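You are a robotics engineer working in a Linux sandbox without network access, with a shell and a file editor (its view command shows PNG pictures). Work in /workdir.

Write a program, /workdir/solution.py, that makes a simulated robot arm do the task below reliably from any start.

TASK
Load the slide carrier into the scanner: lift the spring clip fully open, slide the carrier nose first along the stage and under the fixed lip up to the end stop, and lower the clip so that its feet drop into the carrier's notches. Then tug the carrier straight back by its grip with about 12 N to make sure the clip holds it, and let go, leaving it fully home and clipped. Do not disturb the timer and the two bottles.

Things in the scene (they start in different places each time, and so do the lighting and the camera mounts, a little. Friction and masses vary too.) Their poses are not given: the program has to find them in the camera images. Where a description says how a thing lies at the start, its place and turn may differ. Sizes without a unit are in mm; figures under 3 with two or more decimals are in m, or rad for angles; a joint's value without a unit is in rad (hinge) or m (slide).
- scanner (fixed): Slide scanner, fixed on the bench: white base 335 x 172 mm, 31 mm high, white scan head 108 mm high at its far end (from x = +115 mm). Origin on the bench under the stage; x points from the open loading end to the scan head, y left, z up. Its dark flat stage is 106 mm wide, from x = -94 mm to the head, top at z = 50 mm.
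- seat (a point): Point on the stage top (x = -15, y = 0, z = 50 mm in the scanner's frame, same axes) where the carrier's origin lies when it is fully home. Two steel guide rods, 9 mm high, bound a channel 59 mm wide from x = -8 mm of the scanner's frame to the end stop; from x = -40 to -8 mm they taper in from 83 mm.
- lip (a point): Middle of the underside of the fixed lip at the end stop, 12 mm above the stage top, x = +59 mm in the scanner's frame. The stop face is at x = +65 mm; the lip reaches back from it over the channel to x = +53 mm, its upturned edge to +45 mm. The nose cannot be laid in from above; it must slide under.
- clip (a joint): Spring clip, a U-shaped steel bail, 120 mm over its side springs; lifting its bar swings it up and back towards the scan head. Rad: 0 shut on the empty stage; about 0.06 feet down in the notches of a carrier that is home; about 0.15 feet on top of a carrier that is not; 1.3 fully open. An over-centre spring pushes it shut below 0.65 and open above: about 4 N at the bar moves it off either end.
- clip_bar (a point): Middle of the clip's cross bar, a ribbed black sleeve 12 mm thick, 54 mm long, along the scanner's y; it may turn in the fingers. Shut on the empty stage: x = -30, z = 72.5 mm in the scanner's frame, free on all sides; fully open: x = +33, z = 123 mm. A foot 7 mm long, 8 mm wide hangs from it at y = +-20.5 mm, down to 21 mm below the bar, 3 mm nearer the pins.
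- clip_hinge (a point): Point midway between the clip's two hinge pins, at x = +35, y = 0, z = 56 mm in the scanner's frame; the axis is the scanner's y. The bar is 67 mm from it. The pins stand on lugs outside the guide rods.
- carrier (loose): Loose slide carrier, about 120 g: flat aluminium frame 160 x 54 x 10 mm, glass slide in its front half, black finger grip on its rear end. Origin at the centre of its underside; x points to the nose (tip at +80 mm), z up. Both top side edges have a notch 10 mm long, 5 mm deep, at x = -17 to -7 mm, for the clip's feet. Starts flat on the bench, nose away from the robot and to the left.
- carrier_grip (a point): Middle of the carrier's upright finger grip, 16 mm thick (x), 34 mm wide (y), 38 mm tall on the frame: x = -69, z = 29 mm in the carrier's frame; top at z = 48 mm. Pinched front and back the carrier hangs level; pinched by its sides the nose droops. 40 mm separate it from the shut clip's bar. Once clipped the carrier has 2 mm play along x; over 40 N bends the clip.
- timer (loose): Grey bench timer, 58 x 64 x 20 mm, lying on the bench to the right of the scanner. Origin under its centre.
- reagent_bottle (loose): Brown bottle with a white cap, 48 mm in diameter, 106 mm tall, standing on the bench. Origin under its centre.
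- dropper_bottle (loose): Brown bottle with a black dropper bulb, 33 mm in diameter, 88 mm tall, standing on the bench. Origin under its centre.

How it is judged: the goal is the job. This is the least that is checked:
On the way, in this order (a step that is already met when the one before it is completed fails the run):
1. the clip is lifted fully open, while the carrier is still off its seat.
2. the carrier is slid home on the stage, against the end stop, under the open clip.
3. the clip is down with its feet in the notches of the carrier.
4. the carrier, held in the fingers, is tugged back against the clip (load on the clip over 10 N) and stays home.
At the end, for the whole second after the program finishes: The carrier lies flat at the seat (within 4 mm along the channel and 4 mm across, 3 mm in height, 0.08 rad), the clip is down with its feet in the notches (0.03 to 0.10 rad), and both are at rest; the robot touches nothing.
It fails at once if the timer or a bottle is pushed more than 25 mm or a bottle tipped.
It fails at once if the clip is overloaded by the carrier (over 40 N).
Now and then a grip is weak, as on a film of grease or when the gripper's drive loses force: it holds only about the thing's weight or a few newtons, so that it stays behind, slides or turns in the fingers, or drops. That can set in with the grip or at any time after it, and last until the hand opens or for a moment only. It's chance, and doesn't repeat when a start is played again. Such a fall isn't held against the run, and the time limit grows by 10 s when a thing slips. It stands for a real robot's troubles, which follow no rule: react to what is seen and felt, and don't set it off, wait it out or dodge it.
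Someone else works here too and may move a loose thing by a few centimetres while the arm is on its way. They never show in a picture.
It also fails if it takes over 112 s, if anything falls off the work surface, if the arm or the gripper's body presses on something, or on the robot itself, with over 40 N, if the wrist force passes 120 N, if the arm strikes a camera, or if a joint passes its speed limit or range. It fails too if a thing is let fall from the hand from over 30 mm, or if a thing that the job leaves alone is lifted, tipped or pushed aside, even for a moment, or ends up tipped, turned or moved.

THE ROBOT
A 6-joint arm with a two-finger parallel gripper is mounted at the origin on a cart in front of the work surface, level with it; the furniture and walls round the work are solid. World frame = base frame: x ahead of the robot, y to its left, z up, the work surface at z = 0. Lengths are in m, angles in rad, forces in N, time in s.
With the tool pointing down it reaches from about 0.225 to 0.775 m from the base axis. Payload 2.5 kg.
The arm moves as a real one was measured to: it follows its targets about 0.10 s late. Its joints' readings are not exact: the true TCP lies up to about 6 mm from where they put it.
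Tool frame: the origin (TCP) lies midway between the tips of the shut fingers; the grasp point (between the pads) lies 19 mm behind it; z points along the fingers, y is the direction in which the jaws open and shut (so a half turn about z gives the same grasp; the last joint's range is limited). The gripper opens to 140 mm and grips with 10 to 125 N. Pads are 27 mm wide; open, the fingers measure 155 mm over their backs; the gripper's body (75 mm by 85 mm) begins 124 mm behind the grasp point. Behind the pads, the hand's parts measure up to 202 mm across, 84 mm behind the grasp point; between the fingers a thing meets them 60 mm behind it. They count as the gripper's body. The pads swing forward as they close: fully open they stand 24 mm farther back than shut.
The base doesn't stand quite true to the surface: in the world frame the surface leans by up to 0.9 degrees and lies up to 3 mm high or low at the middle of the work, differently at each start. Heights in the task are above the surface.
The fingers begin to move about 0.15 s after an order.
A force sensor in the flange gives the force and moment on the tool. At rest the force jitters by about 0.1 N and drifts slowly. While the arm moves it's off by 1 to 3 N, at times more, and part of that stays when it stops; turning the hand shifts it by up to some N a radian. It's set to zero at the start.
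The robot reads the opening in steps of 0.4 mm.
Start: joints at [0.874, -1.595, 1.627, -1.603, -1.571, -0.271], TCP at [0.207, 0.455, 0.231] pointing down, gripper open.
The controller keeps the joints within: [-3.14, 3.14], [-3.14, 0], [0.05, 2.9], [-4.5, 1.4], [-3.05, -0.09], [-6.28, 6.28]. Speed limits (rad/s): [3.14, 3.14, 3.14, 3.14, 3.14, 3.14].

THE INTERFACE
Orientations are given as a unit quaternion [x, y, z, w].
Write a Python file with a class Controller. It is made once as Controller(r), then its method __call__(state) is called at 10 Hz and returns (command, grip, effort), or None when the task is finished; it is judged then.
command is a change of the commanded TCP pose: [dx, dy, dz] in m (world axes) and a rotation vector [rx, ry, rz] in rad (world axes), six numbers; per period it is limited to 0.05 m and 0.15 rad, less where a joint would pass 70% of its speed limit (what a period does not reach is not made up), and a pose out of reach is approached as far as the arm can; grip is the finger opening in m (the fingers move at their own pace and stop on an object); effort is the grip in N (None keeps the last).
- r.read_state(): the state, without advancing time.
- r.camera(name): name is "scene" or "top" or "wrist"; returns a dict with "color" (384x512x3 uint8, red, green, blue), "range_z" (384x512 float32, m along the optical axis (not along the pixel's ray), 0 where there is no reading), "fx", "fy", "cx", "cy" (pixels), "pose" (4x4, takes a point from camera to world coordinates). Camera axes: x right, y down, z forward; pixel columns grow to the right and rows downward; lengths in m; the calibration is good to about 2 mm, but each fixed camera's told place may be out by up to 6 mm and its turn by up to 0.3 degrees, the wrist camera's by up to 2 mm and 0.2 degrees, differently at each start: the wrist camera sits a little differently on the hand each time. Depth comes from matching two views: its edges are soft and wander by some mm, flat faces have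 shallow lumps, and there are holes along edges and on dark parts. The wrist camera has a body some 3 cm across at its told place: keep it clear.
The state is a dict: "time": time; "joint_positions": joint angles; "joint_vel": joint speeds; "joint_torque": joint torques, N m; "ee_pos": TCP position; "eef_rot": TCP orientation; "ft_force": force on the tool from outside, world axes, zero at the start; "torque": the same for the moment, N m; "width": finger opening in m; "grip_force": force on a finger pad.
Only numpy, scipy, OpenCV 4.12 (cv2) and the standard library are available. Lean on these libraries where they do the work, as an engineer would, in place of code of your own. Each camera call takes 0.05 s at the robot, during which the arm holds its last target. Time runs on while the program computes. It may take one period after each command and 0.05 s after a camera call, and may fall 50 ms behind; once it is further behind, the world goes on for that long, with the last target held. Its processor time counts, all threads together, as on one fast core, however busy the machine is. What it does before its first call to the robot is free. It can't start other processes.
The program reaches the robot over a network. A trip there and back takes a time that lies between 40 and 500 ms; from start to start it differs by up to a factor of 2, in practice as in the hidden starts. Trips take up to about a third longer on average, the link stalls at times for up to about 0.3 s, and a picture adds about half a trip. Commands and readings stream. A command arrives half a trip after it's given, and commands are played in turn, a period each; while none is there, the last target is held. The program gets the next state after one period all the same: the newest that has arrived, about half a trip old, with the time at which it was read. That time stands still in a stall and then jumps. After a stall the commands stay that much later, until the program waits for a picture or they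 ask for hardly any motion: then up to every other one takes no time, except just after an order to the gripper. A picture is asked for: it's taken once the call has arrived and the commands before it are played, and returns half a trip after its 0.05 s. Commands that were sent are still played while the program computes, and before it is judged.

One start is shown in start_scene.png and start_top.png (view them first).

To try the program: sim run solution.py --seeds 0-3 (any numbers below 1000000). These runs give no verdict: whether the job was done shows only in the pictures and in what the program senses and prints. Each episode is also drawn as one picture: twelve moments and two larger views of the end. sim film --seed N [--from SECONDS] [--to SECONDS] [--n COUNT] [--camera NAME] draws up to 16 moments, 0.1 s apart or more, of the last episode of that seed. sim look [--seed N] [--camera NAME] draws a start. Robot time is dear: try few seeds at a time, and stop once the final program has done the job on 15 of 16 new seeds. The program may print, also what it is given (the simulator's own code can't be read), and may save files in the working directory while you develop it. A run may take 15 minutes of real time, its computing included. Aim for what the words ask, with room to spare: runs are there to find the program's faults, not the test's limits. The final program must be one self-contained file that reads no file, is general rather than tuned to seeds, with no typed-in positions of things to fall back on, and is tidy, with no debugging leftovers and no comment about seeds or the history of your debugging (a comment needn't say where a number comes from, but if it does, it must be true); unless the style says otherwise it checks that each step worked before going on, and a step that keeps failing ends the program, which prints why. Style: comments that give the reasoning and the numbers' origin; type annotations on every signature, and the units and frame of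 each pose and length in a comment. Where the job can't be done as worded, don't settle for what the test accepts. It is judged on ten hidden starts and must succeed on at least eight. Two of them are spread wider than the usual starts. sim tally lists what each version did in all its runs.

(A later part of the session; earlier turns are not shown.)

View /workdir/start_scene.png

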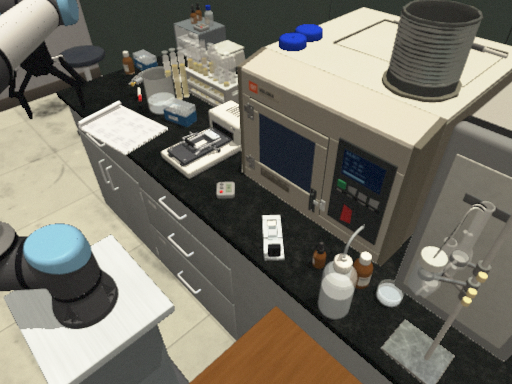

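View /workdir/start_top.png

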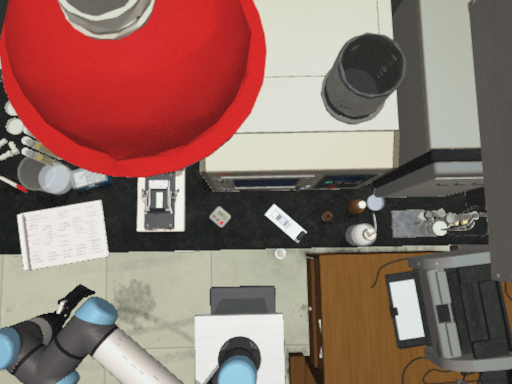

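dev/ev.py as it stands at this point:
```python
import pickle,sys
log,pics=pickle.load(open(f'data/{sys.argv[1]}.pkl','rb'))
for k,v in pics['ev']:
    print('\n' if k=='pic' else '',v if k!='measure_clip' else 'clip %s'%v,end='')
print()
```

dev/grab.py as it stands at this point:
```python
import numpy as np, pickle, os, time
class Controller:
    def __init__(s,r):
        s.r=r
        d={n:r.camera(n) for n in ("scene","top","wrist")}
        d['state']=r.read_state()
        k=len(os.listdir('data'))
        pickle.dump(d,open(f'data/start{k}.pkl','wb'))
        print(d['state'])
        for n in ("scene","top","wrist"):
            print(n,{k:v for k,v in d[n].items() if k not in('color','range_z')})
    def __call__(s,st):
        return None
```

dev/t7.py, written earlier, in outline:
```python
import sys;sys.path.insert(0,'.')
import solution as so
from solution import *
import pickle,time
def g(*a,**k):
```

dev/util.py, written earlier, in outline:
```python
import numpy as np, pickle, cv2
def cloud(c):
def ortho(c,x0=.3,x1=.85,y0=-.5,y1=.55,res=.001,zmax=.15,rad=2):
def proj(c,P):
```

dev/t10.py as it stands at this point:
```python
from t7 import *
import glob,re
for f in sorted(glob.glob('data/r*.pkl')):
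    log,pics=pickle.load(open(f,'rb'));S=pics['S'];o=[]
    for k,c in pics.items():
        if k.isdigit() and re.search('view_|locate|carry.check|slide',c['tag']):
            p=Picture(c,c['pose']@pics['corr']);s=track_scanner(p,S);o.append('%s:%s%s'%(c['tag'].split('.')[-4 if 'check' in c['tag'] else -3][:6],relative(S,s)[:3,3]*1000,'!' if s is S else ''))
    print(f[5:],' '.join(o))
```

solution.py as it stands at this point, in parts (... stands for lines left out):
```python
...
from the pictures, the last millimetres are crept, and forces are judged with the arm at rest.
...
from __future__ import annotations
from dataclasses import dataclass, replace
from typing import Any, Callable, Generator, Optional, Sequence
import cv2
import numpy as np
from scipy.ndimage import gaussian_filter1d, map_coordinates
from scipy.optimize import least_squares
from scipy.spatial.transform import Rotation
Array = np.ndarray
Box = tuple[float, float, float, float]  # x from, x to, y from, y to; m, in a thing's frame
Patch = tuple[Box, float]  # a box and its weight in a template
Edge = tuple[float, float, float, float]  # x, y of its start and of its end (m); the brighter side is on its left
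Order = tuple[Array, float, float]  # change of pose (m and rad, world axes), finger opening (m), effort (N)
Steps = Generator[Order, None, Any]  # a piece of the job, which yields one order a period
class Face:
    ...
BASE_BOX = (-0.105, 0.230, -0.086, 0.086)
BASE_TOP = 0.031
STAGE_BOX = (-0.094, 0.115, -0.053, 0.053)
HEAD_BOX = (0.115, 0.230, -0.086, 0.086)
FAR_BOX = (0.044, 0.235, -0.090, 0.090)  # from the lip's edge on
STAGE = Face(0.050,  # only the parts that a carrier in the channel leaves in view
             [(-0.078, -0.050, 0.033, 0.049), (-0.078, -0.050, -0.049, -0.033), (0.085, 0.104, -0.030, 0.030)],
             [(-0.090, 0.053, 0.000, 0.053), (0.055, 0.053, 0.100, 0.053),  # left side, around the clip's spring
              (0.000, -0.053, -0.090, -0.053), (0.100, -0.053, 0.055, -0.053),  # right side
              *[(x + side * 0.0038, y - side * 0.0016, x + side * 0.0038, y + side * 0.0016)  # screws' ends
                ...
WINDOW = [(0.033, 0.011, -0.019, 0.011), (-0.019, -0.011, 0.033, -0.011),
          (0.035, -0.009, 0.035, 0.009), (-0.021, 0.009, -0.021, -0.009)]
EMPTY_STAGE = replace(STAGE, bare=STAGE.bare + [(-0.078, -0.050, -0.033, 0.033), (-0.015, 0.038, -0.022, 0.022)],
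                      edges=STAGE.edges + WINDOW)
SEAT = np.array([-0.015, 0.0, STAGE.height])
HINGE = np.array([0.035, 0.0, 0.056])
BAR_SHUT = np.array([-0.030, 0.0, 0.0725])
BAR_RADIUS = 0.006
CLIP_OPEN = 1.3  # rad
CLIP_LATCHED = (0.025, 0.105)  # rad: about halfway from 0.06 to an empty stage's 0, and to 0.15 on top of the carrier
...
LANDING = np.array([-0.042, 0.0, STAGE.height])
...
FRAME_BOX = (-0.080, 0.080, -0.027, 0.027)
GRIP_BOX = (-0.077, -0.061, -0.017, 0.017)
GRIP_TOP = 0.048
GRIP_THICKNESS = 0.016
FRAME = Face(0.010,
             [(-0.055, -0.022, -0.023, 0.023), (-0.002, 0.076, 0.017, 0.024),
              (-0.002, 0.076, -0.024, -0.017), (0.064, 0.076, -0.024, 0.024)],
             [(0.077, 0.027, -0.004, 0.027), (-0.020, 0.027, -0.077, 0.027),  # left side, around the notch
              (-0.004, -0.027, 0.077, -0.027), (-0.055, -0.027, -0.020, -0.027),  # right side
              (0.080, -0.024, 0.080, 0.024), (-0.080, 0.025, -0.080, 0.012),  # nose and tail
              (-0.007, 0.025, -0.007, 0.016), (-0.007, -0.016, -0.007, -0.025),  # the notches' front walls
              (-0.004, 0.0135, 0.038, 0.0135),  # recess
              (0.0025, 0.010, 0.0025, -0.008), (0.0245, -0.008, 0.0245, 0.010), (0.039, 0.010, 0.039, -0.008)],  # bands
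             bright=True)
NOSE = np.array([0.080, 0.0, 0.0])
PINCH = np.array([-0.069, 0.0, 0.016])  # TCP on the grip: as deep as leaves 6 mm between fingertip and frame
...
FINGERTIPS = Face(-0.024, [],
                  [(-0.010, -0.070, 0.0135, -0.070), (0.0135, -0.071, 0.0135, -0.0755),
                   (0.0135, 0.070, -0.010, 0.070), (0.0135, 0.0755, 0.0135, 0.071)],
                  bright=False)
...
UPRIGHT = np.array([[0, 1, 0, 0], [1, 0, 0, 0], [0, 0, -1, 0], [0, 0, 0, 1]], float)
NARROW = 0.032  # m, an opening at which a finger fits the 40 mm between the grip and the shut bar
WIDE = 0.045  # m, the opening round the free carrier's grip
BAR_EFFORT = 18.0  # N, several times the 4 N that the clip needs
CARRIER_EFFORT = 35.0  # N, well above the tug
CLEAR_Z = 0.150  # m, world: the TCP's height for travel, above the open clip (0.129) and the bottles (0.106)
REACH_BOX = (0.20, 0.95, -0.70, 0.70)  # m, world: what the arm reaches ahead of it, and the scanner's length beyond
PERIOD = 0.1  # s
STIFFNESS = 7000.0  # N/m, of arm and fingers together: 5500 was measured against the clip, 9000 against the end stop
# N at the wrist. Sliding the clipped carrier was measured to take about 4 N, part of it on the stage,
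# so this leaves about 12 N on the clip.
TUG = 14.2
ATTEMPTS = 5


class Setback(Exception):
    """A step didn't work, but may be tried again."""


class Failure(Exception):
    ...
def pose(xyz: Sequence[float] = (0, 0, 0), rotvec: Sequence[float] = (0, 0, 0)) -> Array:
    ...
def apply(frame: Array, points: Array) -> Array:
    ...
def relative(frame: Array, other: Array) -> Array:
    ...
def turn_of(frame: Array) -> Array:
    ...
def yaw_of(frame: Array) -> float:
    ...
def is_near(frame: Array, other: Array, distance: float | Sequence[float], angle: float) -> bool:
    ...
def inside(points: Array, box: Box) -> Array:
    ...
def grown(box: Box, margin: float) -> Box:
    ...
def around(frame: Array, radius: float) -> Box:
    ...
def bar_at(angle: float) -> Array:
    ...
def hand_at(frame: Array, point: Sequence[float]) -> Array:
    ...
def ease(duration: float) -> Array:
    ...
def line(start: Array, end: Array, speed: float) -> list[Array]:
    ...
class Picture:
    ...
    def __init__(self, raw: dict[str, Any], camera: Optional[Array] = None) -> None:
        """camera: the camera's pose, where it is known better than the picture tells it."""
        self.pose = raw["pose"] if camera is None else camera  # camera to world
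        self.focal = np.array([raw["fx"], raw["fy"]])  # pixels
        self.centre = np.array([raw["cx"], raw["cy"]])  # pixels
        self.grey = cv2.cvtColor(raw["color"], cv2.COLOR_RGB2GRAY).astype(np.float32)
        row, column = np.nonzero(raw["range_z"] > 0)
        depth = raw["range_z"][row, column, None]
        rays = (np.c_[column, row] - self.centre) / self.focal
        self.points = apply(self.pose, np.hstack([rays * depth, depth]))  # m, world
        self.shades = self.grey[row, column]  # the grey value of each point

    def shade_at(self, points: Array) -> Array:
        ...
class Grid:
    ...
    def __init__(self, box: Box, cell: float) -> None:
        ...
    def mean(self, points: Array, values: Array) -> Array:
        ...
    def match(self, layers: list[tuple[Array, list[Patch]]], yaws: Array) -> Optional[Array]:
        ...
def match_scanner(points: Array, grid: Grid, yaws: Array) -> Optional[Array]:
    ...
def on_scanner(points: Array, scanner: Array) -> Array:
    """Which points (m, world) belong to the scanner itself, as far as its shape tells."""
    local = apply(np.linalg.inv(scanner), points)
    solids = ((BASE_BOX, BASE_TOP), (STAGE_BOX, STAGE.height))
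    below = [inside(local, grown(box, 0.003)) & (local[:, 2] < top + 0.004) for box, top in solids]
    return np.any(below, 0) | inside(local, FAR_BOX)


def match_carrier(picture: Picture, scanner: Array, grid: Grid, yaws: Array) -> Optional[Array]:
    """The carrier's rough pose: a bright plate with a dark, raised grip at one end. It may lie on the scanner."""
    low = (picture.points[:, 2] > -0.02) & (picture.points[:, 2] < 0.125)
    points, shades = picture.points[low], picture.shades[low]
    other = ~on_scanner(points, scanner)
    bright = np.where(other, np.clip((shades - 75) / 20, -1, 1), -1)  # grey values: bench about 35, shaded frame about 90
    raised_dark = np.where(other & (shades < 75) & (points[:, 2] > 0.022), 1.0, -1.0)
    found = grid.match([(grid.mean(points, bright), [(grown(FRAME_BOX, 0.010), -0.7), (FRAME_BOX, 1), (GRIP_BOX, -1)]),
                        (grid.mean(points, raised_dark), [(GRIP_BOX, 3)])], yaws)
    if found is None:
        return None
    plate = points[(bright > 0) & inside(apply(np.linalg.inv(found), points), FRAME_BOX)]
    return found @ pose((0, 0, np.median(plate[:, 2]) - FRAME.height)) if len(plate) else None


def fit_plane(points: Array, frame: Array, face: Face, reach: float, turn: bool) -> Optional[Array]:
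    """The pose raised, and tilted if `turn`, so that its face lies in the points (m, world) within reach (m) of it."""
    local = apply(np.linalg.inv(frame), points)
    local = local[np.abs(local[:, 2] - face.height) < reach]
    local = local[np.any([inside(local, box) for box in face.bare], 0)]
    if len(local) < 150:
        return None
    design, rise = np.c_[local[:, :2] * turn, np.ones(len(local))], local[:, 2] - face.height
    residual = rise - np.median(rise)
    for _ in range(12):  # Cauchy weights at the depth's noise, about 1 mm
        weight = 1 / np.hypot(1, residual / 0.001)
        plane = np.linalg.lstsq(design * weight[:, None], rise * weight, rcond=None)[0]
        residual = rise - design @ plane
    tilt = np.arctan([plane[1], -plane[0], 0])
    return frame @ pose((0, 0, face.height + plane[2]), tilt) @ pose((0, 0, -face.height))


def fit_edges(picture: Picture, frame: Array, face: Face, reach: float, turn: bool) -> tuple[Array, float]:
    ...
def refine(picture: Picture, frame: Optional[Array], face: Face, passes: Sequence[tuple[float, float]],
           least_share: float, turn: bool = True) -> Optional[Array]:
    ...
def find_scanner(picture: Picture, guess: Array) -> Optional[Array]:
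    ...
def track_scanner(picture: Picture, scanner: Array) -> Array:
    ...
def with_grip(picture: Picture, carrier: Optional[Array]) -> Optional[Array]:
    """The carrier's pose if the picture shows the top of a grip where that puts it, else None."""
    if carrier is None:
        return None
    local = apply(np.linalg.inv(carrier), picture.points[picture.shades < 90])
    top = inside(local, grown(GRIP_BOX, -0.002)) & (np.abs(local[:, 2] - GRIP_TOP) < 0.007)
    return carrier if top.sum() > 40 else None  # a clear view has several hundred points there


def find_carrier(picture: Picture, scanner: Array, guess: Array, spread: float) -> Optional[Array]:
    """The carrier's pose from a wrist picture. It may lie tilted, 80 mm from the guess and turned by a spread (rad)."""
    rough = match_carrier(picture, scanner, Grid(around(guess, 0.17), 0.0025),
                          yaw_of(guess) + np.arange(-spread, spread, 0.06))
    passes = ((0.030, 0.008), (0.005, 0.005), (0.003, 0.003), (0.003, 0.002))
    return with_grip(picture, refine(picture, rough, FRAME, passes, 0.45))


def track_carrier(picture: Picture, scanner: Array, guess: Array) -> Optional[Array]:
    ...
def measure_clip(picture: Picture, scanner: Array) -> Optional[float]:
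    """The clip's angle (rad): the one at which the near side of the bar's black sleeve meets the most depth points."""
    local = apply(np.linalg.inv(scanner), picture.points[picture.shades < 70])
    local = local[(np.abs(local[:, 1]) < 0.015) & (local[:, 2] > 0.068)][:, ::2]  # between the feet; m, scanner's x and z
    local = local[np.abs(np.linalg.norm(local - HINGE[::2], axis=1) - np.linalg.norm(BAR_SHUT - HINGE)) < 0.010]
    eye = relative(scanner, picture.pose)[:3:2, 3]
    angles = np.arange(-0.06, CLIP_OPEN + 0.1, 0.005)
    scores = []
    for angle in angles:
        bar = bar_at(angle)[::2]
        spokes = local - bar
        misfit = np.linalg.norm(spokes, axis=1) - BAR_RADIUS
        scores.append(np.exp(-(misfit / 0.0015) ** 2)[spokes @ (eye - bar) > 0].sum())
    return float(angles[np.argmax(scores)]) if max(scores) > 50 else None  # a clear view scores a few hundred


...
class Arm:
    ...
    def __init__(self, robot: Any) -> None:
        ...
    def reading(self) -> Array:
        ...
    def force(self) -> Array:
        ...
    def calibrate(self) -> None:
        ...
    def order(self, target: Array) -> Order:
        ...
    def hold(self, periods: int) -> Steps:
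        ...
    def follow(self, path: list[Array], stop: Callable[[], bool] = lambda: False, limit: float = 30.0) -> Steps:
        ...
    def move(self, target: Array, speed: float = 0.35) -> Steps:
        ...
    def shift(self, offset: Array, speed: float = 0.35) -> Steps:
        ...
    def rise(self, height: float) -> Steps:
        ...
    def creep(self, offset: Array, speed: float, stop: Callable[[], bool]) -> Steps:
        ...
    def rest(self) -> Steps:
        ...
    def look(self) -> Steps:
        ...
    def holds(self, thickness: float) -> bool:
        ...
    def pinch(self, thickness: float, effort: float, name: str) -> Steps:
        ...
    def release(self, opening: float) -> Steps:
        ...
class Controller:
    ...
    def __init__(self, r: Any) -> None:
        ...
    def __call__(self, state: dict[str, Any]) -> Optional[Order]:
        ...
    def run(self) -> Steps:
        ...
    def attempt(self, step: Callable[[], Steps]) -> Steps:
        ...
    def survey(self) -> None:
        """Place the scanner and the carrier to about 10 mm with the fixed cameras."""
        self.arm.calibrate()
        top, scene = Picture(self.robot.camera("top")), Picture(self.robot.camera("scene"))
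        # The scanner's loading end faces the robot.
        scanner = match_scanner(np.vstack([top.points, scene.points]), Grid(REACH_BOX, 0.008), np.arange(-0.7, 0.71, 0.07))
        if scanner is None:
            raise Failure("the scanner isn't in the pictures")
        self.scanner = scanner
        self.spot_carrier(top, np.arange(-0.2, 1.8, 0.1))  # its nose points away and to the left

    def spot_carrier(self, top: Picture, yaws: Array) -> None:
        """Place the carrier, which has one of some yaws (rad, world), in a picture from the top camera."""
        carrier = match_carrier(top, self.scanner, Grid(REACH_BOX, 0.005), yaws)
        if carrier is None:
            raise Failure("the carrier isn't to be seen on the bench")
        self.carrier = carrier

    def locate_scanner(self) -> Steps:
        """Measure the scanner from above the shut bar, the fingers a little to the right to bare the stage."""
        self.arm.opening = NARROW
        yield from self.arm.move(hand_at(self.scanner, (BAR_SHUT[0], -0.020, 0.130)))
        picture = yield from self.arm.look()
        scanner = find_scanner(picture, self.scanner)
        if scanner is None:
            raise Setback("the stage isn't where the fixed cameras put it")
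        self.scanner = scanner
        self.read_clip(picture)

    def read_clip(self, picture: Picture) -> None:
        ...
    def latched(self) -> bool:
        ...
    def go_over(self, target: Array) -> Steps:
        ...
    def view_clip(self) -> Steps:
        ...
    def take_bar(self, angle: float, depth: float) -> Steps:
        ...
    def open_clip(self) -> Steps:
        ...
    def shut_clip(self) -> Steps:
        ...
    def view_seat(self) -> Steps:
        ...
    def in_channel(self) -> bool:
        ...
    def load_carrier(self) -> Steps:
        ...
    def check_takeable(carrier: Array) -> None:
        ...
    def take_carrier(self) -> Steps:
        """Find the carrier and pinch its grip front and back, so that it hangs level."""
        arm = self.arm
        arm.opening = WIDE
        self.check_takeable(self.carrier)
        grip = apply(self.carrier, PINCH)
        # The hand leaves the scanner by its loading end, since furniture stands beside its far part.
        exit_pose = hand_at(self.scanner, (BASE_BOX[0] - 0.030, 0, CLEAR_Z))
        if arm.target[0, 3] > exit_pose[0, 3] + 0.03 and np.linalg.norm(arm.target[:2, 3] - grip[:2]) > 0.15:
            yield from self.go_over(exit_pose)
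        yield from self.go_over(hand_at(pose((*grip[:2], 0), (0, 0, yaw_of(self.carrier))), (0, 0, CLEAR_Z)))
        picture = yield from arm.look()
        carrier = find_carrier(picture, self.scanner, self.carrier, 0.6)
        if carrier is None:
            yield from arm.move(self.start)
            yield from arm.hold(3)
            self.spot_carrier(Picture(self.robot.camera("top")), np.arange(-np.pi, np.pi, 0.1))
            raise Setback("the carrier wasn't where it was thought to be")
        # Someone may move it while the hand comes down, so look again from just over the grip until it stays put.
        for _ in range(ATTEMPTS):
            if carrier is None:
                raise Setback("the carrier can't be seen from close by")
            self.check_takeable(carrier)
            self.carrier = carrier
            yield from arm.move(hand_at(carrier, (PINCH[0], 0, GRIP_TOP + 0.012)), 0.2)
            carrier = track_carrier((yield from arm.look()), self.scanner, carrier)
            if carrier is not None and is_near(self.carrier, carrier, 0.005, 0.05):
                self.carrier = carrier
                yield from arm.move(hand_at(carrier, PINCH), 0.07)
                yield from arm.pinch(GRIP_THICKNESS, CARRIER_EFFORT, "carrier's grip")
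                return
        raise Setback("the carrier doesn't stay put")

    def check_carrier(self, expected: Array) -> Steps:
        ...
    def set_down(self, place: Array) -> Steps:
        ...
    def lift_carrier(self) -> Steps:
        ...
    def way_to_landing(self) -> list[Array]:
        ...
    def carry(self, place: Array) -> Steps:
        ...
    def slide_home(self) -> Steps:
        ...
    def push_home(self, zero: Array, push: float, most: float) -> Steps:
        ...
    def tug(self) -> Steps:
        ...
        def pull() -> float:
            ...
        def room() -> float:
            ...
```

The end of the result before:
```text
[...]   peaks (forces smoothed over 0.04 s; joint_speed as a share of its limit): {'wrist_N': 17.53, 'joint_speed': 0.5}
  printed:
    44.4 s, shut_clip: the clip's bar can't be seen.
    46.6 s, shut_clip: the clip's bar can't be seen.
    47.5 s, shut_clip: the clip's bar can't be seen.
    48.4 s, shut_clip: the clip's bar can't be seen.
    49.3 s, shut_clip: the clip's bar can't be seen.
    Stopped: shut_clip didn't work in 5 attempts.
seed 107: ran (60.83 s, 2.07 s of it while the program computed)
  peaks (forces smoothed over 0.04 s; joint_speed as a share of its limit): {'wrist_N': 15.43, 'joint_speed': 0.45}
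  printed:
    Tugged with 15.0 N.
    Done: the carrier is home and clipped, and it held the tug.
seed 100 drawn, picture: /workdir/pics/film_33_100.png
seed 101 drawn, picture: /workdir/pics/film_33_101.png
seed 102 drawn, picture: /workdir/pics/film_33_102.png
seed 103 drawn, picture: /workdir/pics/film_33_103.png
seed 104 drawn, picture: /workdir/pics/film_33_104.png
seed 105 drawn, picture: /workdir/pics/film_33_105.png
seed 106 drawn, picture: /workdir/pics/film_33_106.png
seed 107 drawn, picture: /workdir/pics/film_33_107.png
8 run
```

```bash
cd /workdir; sed 's/^ATTEMPTS = 5/ATTEMPTS = 1/' solution.py | cat - dev/tail.py > dev/run.py; sim run dev/run.py --seeds 103-104;  sim run dev/run.py --seeds 106
```

```text
seed 103: ran (21.93 s, 1.7 s of it while the program computed)
  peaks (forces smoothed over 0.04 s; joint_speed as a share of its limit): {'wrist_N': 17.03, 'joint_speed': 0.46}; upsets: ['carrier was moved 18 mm at 14.5 s']
  printed:
    19.5 s, load_carrier: the carrier wasn't where it was thought to be.
    Stopped: load_carrier didn't work in 1 attempts.
    log r565_279 yaw 0.15 corr [-1.6 -0.2 -0. ] lag 0.37
    end [-139.1 -463.6  -52.1] [-0.001 -0.003  0.309] clip [-0.005, 1.295]
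    {'locate_scanner': 2, 'open_clip': 23, 'take_carrier': 5, '': 0}
seed 104: ran (20.73 s, 1.86 s of it while the program computed)
  peaks (forces smoothed over 0.04 s; joint_speed as a share of its limit): {'wrist_N': 13.14, 'joint_speed': 0.54}
  printed:
    18.4 s, load_carrier: the carrier wasn't where it was thought to be.
    Stopped: load_carrier didn't work in 1 attempts.
    log r524_326 yaw -0.11 corr [-0.2 -0.2 -0. ] lag 0.33
    end [  47.8 -356.6  -49. ] [-0.017 -0.011  1.27 ] clip [-0.005, 1.29]
    {'locate_scanner': 2, 'open_clip': 12, 'take_carrier': 3, '': 0}
seed 103 drawn, picture: /workdir/pics/film_35_103.png
seed 104 drawn, picture: /workdir/pics/film_35_104.png
2 run
seed 106: ran (46.28 s, 1.97 s of it while the program computed)
  peaks (forces smoothed over 0.04 s; joint_speed as a share of its limit): {'wrist_N': 19.65, 'joint_speed': 0.5}
  printed:
    44.8 s, shut_clip: the clip's bar can't be seen.
    Stopped: shut_clip didn't work in 1 attempts.
    log r528_235 yaw 0.01 corr [-0.6  0.4  0.1] lag 0.26
    end [0.1 0.1 0.1] [-0.  0. -0.] clip [-0.005, 1.305, None]
    {'locate_scanner': 2, 'open_clip': 15, 'take_carrier': 4, 'lift_carrier': 5, 'carry': 4, 'slide_home': 19, 'release': 1, 'shut_clip': 8, '': 0}
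seed 106 drawn, picture: /workdir/pics/film_36_106.png
1 run
```

```bash
cd /workdir; for r in r565_279 r524_326 r528_235; do python3 dev/ev.py $r | tail -3; done; python3 - <<'E'
import pickle,cv2,numpy as np
rows=[]
for r,k in(('r565_279','5'),('r524_326','5'),('r528_235','12')):
    log,pics=pickle.load(open(f'data/{r}.pkl','rb'));c=pics[k];print(c['tag'])
    z=c['range_z'];h=cv2.applyColorMap(np.clip((z-.2)/.22*255,0,255).astype(np.uint8),cv2.COLORMAP_TURBO);h[z==0]=0
    rows.append(cv2.resize(np.hstack([c['color'][...,::-1],h]),None,fx=1.7,fy=1.7))
cv2.imwrite('pics/a.png',np.vstack(rows))
E
```

View /workdir/pics/a.png

```text
 (4, 11.4, 'open_clip.view_clip.look.rest') 0.6 0.54 clip 1.2949999999999993
 (5, 15.9, 'load_carrier.take_carrier.look.rest') 0.14 0.17 0.18 0.18
 (6, 19.9, 'load_carrier.take_carrier')
 (4, 11.2, 'open_clip.view_clip.look.rest') 0.72 0.74 clip 1.2899999999999994
 (5, 15.2, 'load_carrier.take_carrier.look.rest')
 (6, 18.8, 'load_carrier.take_carrier')
 (10, 31.7, 'load_carrier.slide_home.check_carrier.look.rest') 0.64 0.64 0.64 0.63 0.64
 (11, 39.0, 'shut_clip.rest')
 (12, 44.8, 'shut_clip.view_seat.look.rest') 0.76 0.76 clip None
load_carrier.take_carrier.look.rest
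load_carrier.take_carrier.look.rest
shut_clip.view_seat.look.rest
```

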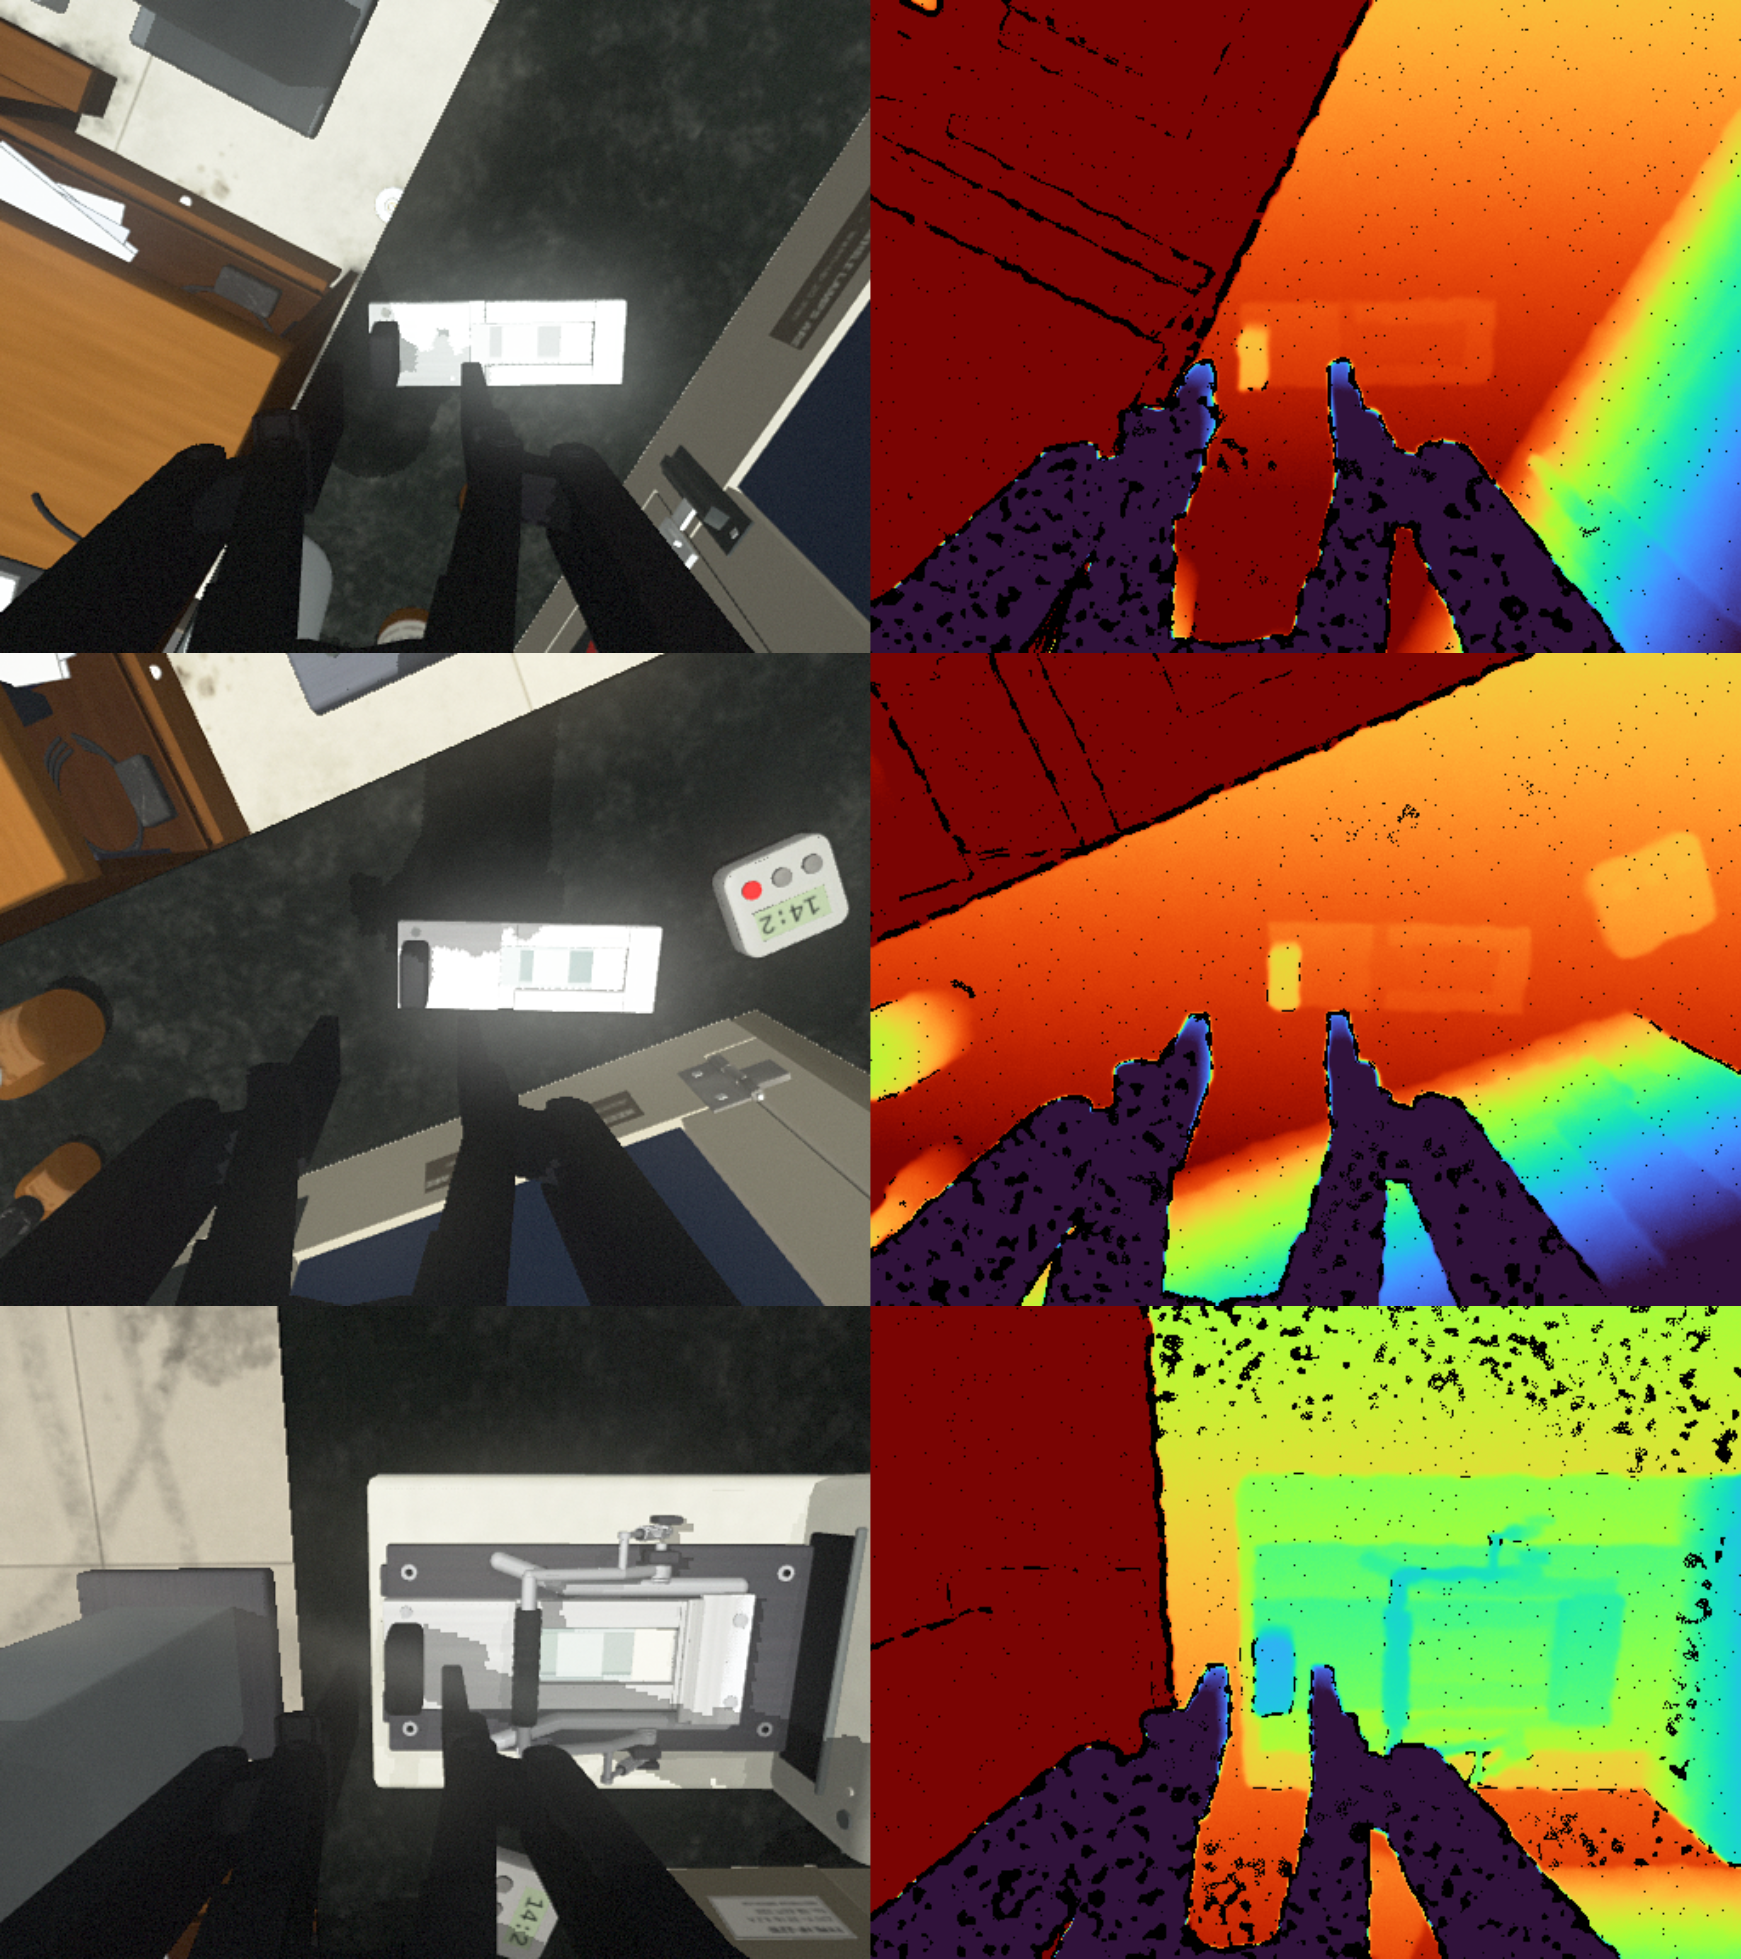

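```bash
cd /workdir; python3 - <<'E'
s=open('solution.py').read()
def rep(a,b):
    global s
    assert s.count(a)==1,a
    s=s.replace(a,b)
rep('''        row, column = np.nonzero(raw["range_z"] > 0)
''','''        self.has_depth = raw["range_z"] > 0  # the pixels that the points come from
        row, column = np.nonzero(self.has_depth)
''')
rep('''        self.shades = self.grey[row, column]  # the grey value of each point
''','')
a=s.index('def match_carrier');b=s.index('def fit_plane')
s=s[:a]+'''def match_carrier(points: Array, plate: Array, scanner: Array, grid: Grid, yaws: Array) -> Optional[Array]:
    """The carrier's rough pose: a plate with a narrow, raised grip at one end. It may lie on the scanner.

    plate says for each of the points (m, world) how much it looks like the plate, from -1 to 1.
    """
    low = (points[:, 2] > -0.02) & (points[:, 2] < 0.125)
    points = points[low]
    plate = np.where(on_scanner(points, scanner), -1, plate[low])
    # A top-hat filter leaves of the heights what is narrower than 30 mm. Empty cells count as high, so as not to
    # cut wide things into narrow ones.
    heights, seen = grid.mean(points, points[:, 2]), grid.mean(points, np.ones(len(points)))
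    relief = cv2.morphologyEx(heights + 1 - seen, cv2.MORPH_TOPHAT, np.ones((int(0.030 / grid.cell) | 1,) * 2))
    post = np.clip((relief - 0.010) / 0.008, -1, 1) * seen
    found = grid.match([(grid.mean(points, plate), [(grown(FRAME_BOX, 0.010), -0.7), (FRAME_BOX, 1), (GRIP_BOX, 0)]),
                        (post, [(GRIP_BOX, 3)])], yaws)
    if found is None:
        return None
    top = points[(plate > 0) & inside(apply(np.linalg.inv(found), points), FRAME_BOX)]
    return found @ pose((0, 0, np.median(top[:, 2]) - FRAME.height)) if len(top) else None


def spot_carrier(picture: Picture, scanner: Array, yaws: Array) -> Optional[Array]:
    """The carrier's rough pose from the top camera, whose depth is too coarse for a 10 mm plate.

    It shows as a bright strip about 15 pixels wide. Glare lifts the dark bench, so only local contrast counts.
    """
    contrast = cv2.morphologyEx(picture.grey, cv2.MORPH_TOPHAT, np.ones((25, 25)))[picture.has_depth]
    return match_carrier(picture.points, np.clip((contrast - 60) / 30, -1, 1), scanner, Grid(REACH_BOX, 0.005), yaws)


'''+s[b:]
rep("picture.points[picture.shades < 90])","picture.points)")
rep("picture.points[picture.shades < 70])","picture.points)")
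rep("the near side of the bar's black sleeve","the near side of the bar's sleeve")
rep('''    rough = match_carrier(picture, scanner, Grid(around(guess, 0.17), 0.0025),
                          yaw_of(guess) + np.arange(-spread, spread, 0.06))
''','''    region = around(guess, 0.17)
    points = picture.points[inside(picture.points, region)]
    bench = fit_plane(points[::10], np.eye(4), Face(0.0, [region], [], bright=False), 0.020, turn=True)
    if bench is None:
        return None
    raised = np.sign(apply(np.linalg.inv(bench), points)[:, 2] - 0.004)  # the notches' floor, its lowest part, is 5 mm up
    rough = match_carrier(points, raised, scanner, Grid(region, 0.0025), yaw_of(guess) + np.arange(-spread, spread, 0.06))
''')
rep('''        self.spot_carrier(top, np''','''        self.place_carrier(top, np''')
rep("def spot_carrier(self,","def place_carrier(self,")
rep("self.spot_carrier(Picture","self.place_carrier(Picture")
rep("match_carrier(top, self.scanner, Grid(REACH_BOX, 0.005), yaws)","spot_carrier(top, self.scanner, yaws)")
rep('''        if scanner is None:
            raise Setback("the stage isn't where the fixed cameras put it")''','''        if scanner is None:
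            self.scanner = self.scanner @ pose((0, -0.012, 0))  # the next look has other shadows and other glare
            raise Setback("the stage can't be made out")''')
open('solution.py','w').write(s)
E
sim run dev/grab.py --seeds 200-219 | grep -c ran
cat > dev/t11.py <<'E'
from t7 import *
import glob,re
rng=np.random.default_rng(0)
def spoil(c,mode,at):
    im=c['color'].astype(np.float32)
    if mode==1: im=im+0.7*cv2.GaussianBlur(np.clip(im-190,0,None)*4,(0,0),20)
    if mode==2:
        v,u=np.mgrid[:384,:512];m=np.exp(-((u-at[0])**2+(v-at[1])**2)/2/45**2)[...,None]*.6;im=im*(1-m)+m*(cv2.GaussianBlur(im,(0,0),12)*.6+80)
    if mode==3: im=im*.55
    return dict(c,color=np.clip(im,0,255).astype(np.uint8))
from util import proj
if sys.argv[1]=='top':
  ims=[]
  tops=[(f,d['top'],d['scene']) for f in sorted(glob.glob('data/start*')) for d in [pickle.load(open(f,'rb'))]]+[(f,p['1'],p['2']) for f in sorted(glob.glob('data/r*.pkl')) for p in [pickle.load(open(f,'rb'))[1]]][-13:]
  for f,t,sc in tops:
    S=match_scanner(np.vstack([Picture(t).points,Picture(sc).points]),Grid(REACH_BOX,.008),np.arange(-.7,.71,.07))
    C=spot_carrier(Picture(t),S,np.arange(-.2,1.8,.1));o=[]
    for m in(1,2,3):
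        D=spot_carrier(Picture(spoil(t,m,proj(t,C[:3,3]))),S,np.arange(-.2,1.8,.1));o.append(D is not None and is_near(C,D,.012,.15))
    print(f[5:],S[:2,3]*1000,'%.2f'%yaw_of(S),C[:2,3]*1000,'%.2f'%yaw_of(C),o)
    im=t['color'][...,::-1].copy()
    for F,b,z in((S,BASE_BOX,.03),(C,FRAME_BOX,.01),(C,GRIP_BOX,.04)):
        cv2.polylines(im,[proj(t,apply(F,np.array([(b[0],b[2],z),(b[1],b[2],z),(b[1],b[3],z),(b[0],b[3],z)]))).round().astype(np.int32)],True,(0,255,0))
    ims.append(im[145:265,90:410])
  while len(ims)%5: ims.append(ims[0]*0)
  cv2.imwrite('pics/a.png',np.vstack([np.hstack(ims[i:i+5]) for i in range(0,len(ims),5)]))
else:
  for f in sorted(glob.glob('data/r*.pkl'))[int(sys.argv[2])::3]:
    log,pics=pickle.load(open(f,'rb'));S=pics['S'];o=[]
    for k,c in pics.items():
        if not k.isdigit() or c['name']!='wrist' or not re.search('look',c['tag']): continue
        T=pose(c['st']['ee_pos'],Rotation.from_quat(c['st']['eef_rot']).as_rotvec());res=[]
        for m in range(4):
            p=Picture(spoil(c,m,(290,190)),c['pose']@pics['corr'])
            if 'locate' in c['tag']: R=find_scanner(p,S@pose((.006,-.005,0),(0,0,.04)));ref=R if m==0 else ref
            elif 'view_clip' in c['tag']: R=track_scanner(p,S);R=None if R is S else R;ref=R if m==0 else ref
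            elif m==0: g=T@UPRIGHT@pose(-PINCH);R=ref=find_carrier(p,S,g@pose((.02,.02,0),(0,0,.2)),.6)
            elif ref is None: R=None
            elif 'take' in c['tag']: R=find_carrier(p,S,g,.3)
            else: R=track_carrier(p,S,ref@pose((.001,.001,.001)))
            res.append('N' if R is None else '.' if is_near(ref,R,.001,.012) else 'x')
            if m==0: s0=sh[-1] if sh else 0;cl=measure_clip(p,track_scanner(p,S)) if re.search('view|locate',c['tag']) else None
        o.append(c['tag'].split('.')[-3][:6]+':'+''.join(res)+'%.2f'%s0+('' if cl is None else '/%.3f'%cl))
    print(f[5:],' '.join(o),flush=True)
E
export OMP_NUM_THREADS=1 OPENBLAS_NUM_THREADS=1; (for i in 0 1 2; do python3 dev/t11.py w $i > /tmp/w$i & done; python3 dev/t11.py top; wait); cat /tmp/w?
```

View /workdir/pics/a.png

```text
20
start0.pkl [588.0 312.0] 0.07 [ 482.5 -167.5] 0.80 [True, True, True]
start1.pkl [548.0 320.0] -0.14 [ 502.5 -132.5] 0.60 [True, True, True]
start2.pkl [532.0 320.0] -0.21 [497.5 -27.5] 0.60 [True, True, True]
start21.pkl [524.0 272.0] -0.07 [ 467.5 -242.5] 0.90 [True, True, True]
start22.pkl [524.0 232.0] 0.07 [ 482.5 -187.5] 0.70 [True, True, True]
start23.pkl [556.0 304.0] -0.14 [497.5   2.5] 1.20 [True, True, True]
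start24.pkl [516.0 256.0] 0.07 [ 487.5 -207.5] 0.90 [True, True, True]
start25.pkl [580.0 336.0] -0.07 [ 472.5 -207.5] 1.00 [True, True, True]
start26.pkl [564.0 328.0] -0.14 [ 502.5 -112.5] 0.60 [True, True, True]
start27.pkl [580.0 336.0] 0.00 [ 477.5 -152.5] 1.40 [True, True, True]
start28.pkl [548.0 216.0] 0.07 [ 497.5 -217.5] 0.60 [True, True, True]
start29.pkl [588.0 272.0] -0.21 [517.5 -17.5] 1.20 [True, True, True]
start3.pkl [556.0 320.0] 0.14 [492.5 -47.5] 0.50 [True, True, True]
start30.pkl [524.0 336.0] 0.00 [552.5 -32.5] 1.40 [True, True, True]
start31.pkl [500.0 200.0] 0.07 [ 517.5 -232.5] 1.00 [True, True, True]
start32.pkl [524.0 224.0] 0.07 [532.5  12.5] 1.40 [True, True, True]
start33.pkl [516.0 224.0] 0.14 [ 512.5 -127.5] 0.80 [True, True, True]
start34.pkl [588.0 304.0] 0.00 [482.5 -32.5] 0.50 [True, True, True]
start35.pkl [516.0 280.0] 0.14 [477.5 -32.5] 0.60 [True, True, True]
start36.pkl [572.0 304.0] 0.14 [ 482.5 -262.5] 1.00 [True, True, True]
start37.pkl [572.0 264.0] 0.07 [497.5  17.5] 1.20 [True, True, True]
start38.pkl [604.0 264.0] 0.14 [502.5 -47.5] 0.80 [True, True, True]
start39.pkl [532.0 288.0] 0.07 [ 477.5 -167.5] 0.80 [True, True, True]
start4.pkl [524.0 248.0] -0.14 [467.5 -47.5] 0.70 [True, True, True]
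start40.pkl [548.0 200.0] 0.28 [502.5 -92.5] 0.60 [True, False, True]
start5.pkl [564.0 304.0] -0.07 [ 477.5 -222.5] 0.60 [True, True, True]
r498_249.pkl [500.0 248.0] -0.07 [ 492.5 -222.5] 0.80 [True, True, True]
r524_326.pkl [524.0 328.0] -0.14 [517.5 -32.5] 1.20 [True, True, True]
r528_235.pkl [524.0 232.0] -0.07 [ 487.5 -152.5] 0.90 [True, False, True]
r528_246.pkl [524.0 248.0] -0.14 [467.5 -47.5] 0.70 [True, True, True]
r531_310.pkl [524.0 312.0] -0.21 [497.5 -27.5] 0.60 [True, True, True]
r546_320.pkl [548.0 320.0] -0.14 [ 502.5 -132.5] 0.60 [True, True, True]
r547_313.pkl [556.0 320.0] 0.14 [492.5 -47.5] 0.50 [True, True, True]
r548_313.pkl [548.0 320.0] 0.14 [492.5 -47.5] 0.50 [True, True, True]
r565_279.pkl [572.0 288.0] 0.14 [ 482.5 -182.5] 0.50 [True, True, True]
r565_305.pkl [564.0 304.0] -0.07 [ 477.5 -222.5] 0.60 [True, True, True]
r581_312.pkl [588.0 312.0] 0.07 [ 482.5 -167.5] 0.80 [True, True, True]
r582_250.pkl [580.0 248.0] -0.07 [542.5  17.5] 1.40 [True, True, True]
r593_281.pkl [596.0 280.0] 0.14 [ 507.5 -172.5] 0.70 [True, True, True]
r498_249.pkl locate:....0.87/-0.005 view_c:....0.76/1.305 take_c:....0.93 take_c:....0.95 check_:....0.84 take_c:....0.94 take_c:....0.93 check_:....0.92 check_:....0.84 check_:....0.91 check_:NNNN0.27 view_s:....0.67/0.050 view_s:NNNN0.18/0.050
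r528_246.pkl locate:....0.86/-0.005 view_c:....0.73/1.300 take_c:....0.96 take_c:....0.84 check_:....0.88 check_:....0.83 check_:....0.87 check_:....0.70 view_s:NNNN0.20/0.130 view_c:....0.73/1.310 take_c:.xxx0.75 take_c:....0.84 check_:....0.68 check_:....0.62 view_s:.x..0.65/0.055 view_s:.x..0.68/0.050
r547_313.pkl locate:....0.85/-0.005 view_c:....0.74/1.285 take_c:....0.89 take_c:....0.85 check_:....0.84 check_:....0.73 check_:....0.81 check_:NNNN0.22 view_s:.x..0.59/0.045 view_s:.x..0.57/0.045
r565_305.pkl locate:....0.82/-0.005 view_c:....0.72/1.305 take_c:....0.88 take_c:....0.87 check_:....0.85 take_c:....0.96 take_c:....0.88 check_:....0.82 check_:....0.76 check_:....0.78 check_:....0.64 view_s:....0.75/0.050 view_s:.x..0.75/0.050
r593_281.pkl locate:....0.90/-0.000 view_c:....0.74/1.280 take_c:....0.91 take_c:....0.95 check_:....0.93 check_:....0.73 check_:....0.89 check_:.x..0.73 view_s:.x..0.71/0.055 view_s:.x..0.72/0.050
r524_326.pkl locate:....0.81/-0.005 view_c:....0.74/1.290 take_c:....0.86
r531_310.pkl locate:....0.83/-0.000 view_c:....0.71/1.290 take_c:....0.77 take_c:....0.83 check_:....0.85 check_:....0.81 check_:....0.84 check_:....0.75 view_s:....0.65/0.055 view_s:....0.77/0.055
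r548_313.pkl locate:....0.84/-0.010 view_c:....0.75/1.280 take_c:....0.89 take_c:....0.88 check_:....0.84 check_:....0.74 check_:....0.82 check_:NNNN0.22 take_c:....0.62 take_c:....0.62 take_c:....0.63
r581_312.pkl locate:....0.88/-0.005 view_c:....0.70/-0.000 view_c:....0.61/1.305 take_c:NNNN0.67 take_c:....0.82 take_c:....0.79 check_:....0.78 check_:....0.73 check_:....0.68 check_:NNNN0.18 view_s:....0.64/0.055 view_s:....0.64/0.050
r528_235.pkl locate:....0.87/-0.005 view_c:....0.70/1.300 take_c:....0.85 take_c:....0.73 check_:....0.81 check_:....0.79 check_:....0.81 check_:.x..0.64 view_s:.x..0.66/0.050
r546_320.pkl locate:....0.86/-0.010 view_c:....0.77/1.305 take_c:....0.93 take_c:....0.86 check_:....0.84 check_:....0.69 take_c:....0.78 take_c:....0.77 check_:....0.79 check_:....0.65 take_c:.N..0.76 take_c:.x..0.70 check_:....0.68 check_:....0.69 view_s:.x..0.64/0.135 view_c:....0.76/1.285 take_c:.x..0.81 take_c:....0.82 check_:....0.69 check_:....0.65 view_s:.x..0.68/0.050 view_s:.x..0.73/0.050
r565_279.pkl locate:....0.83/-0.005 view_c:....0.54/1.295 take_c:....0.81
r582_250.pkl locate:....0.87/-0.005 view_c:....0.73/1.305 take_c:....0.84 take_c:....0.90 check_:....0.86 check_:....0.83 check_:....0.92 check_:....0.72 view_s:....0.66/0.050 view_s:....0.71/0.050
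```

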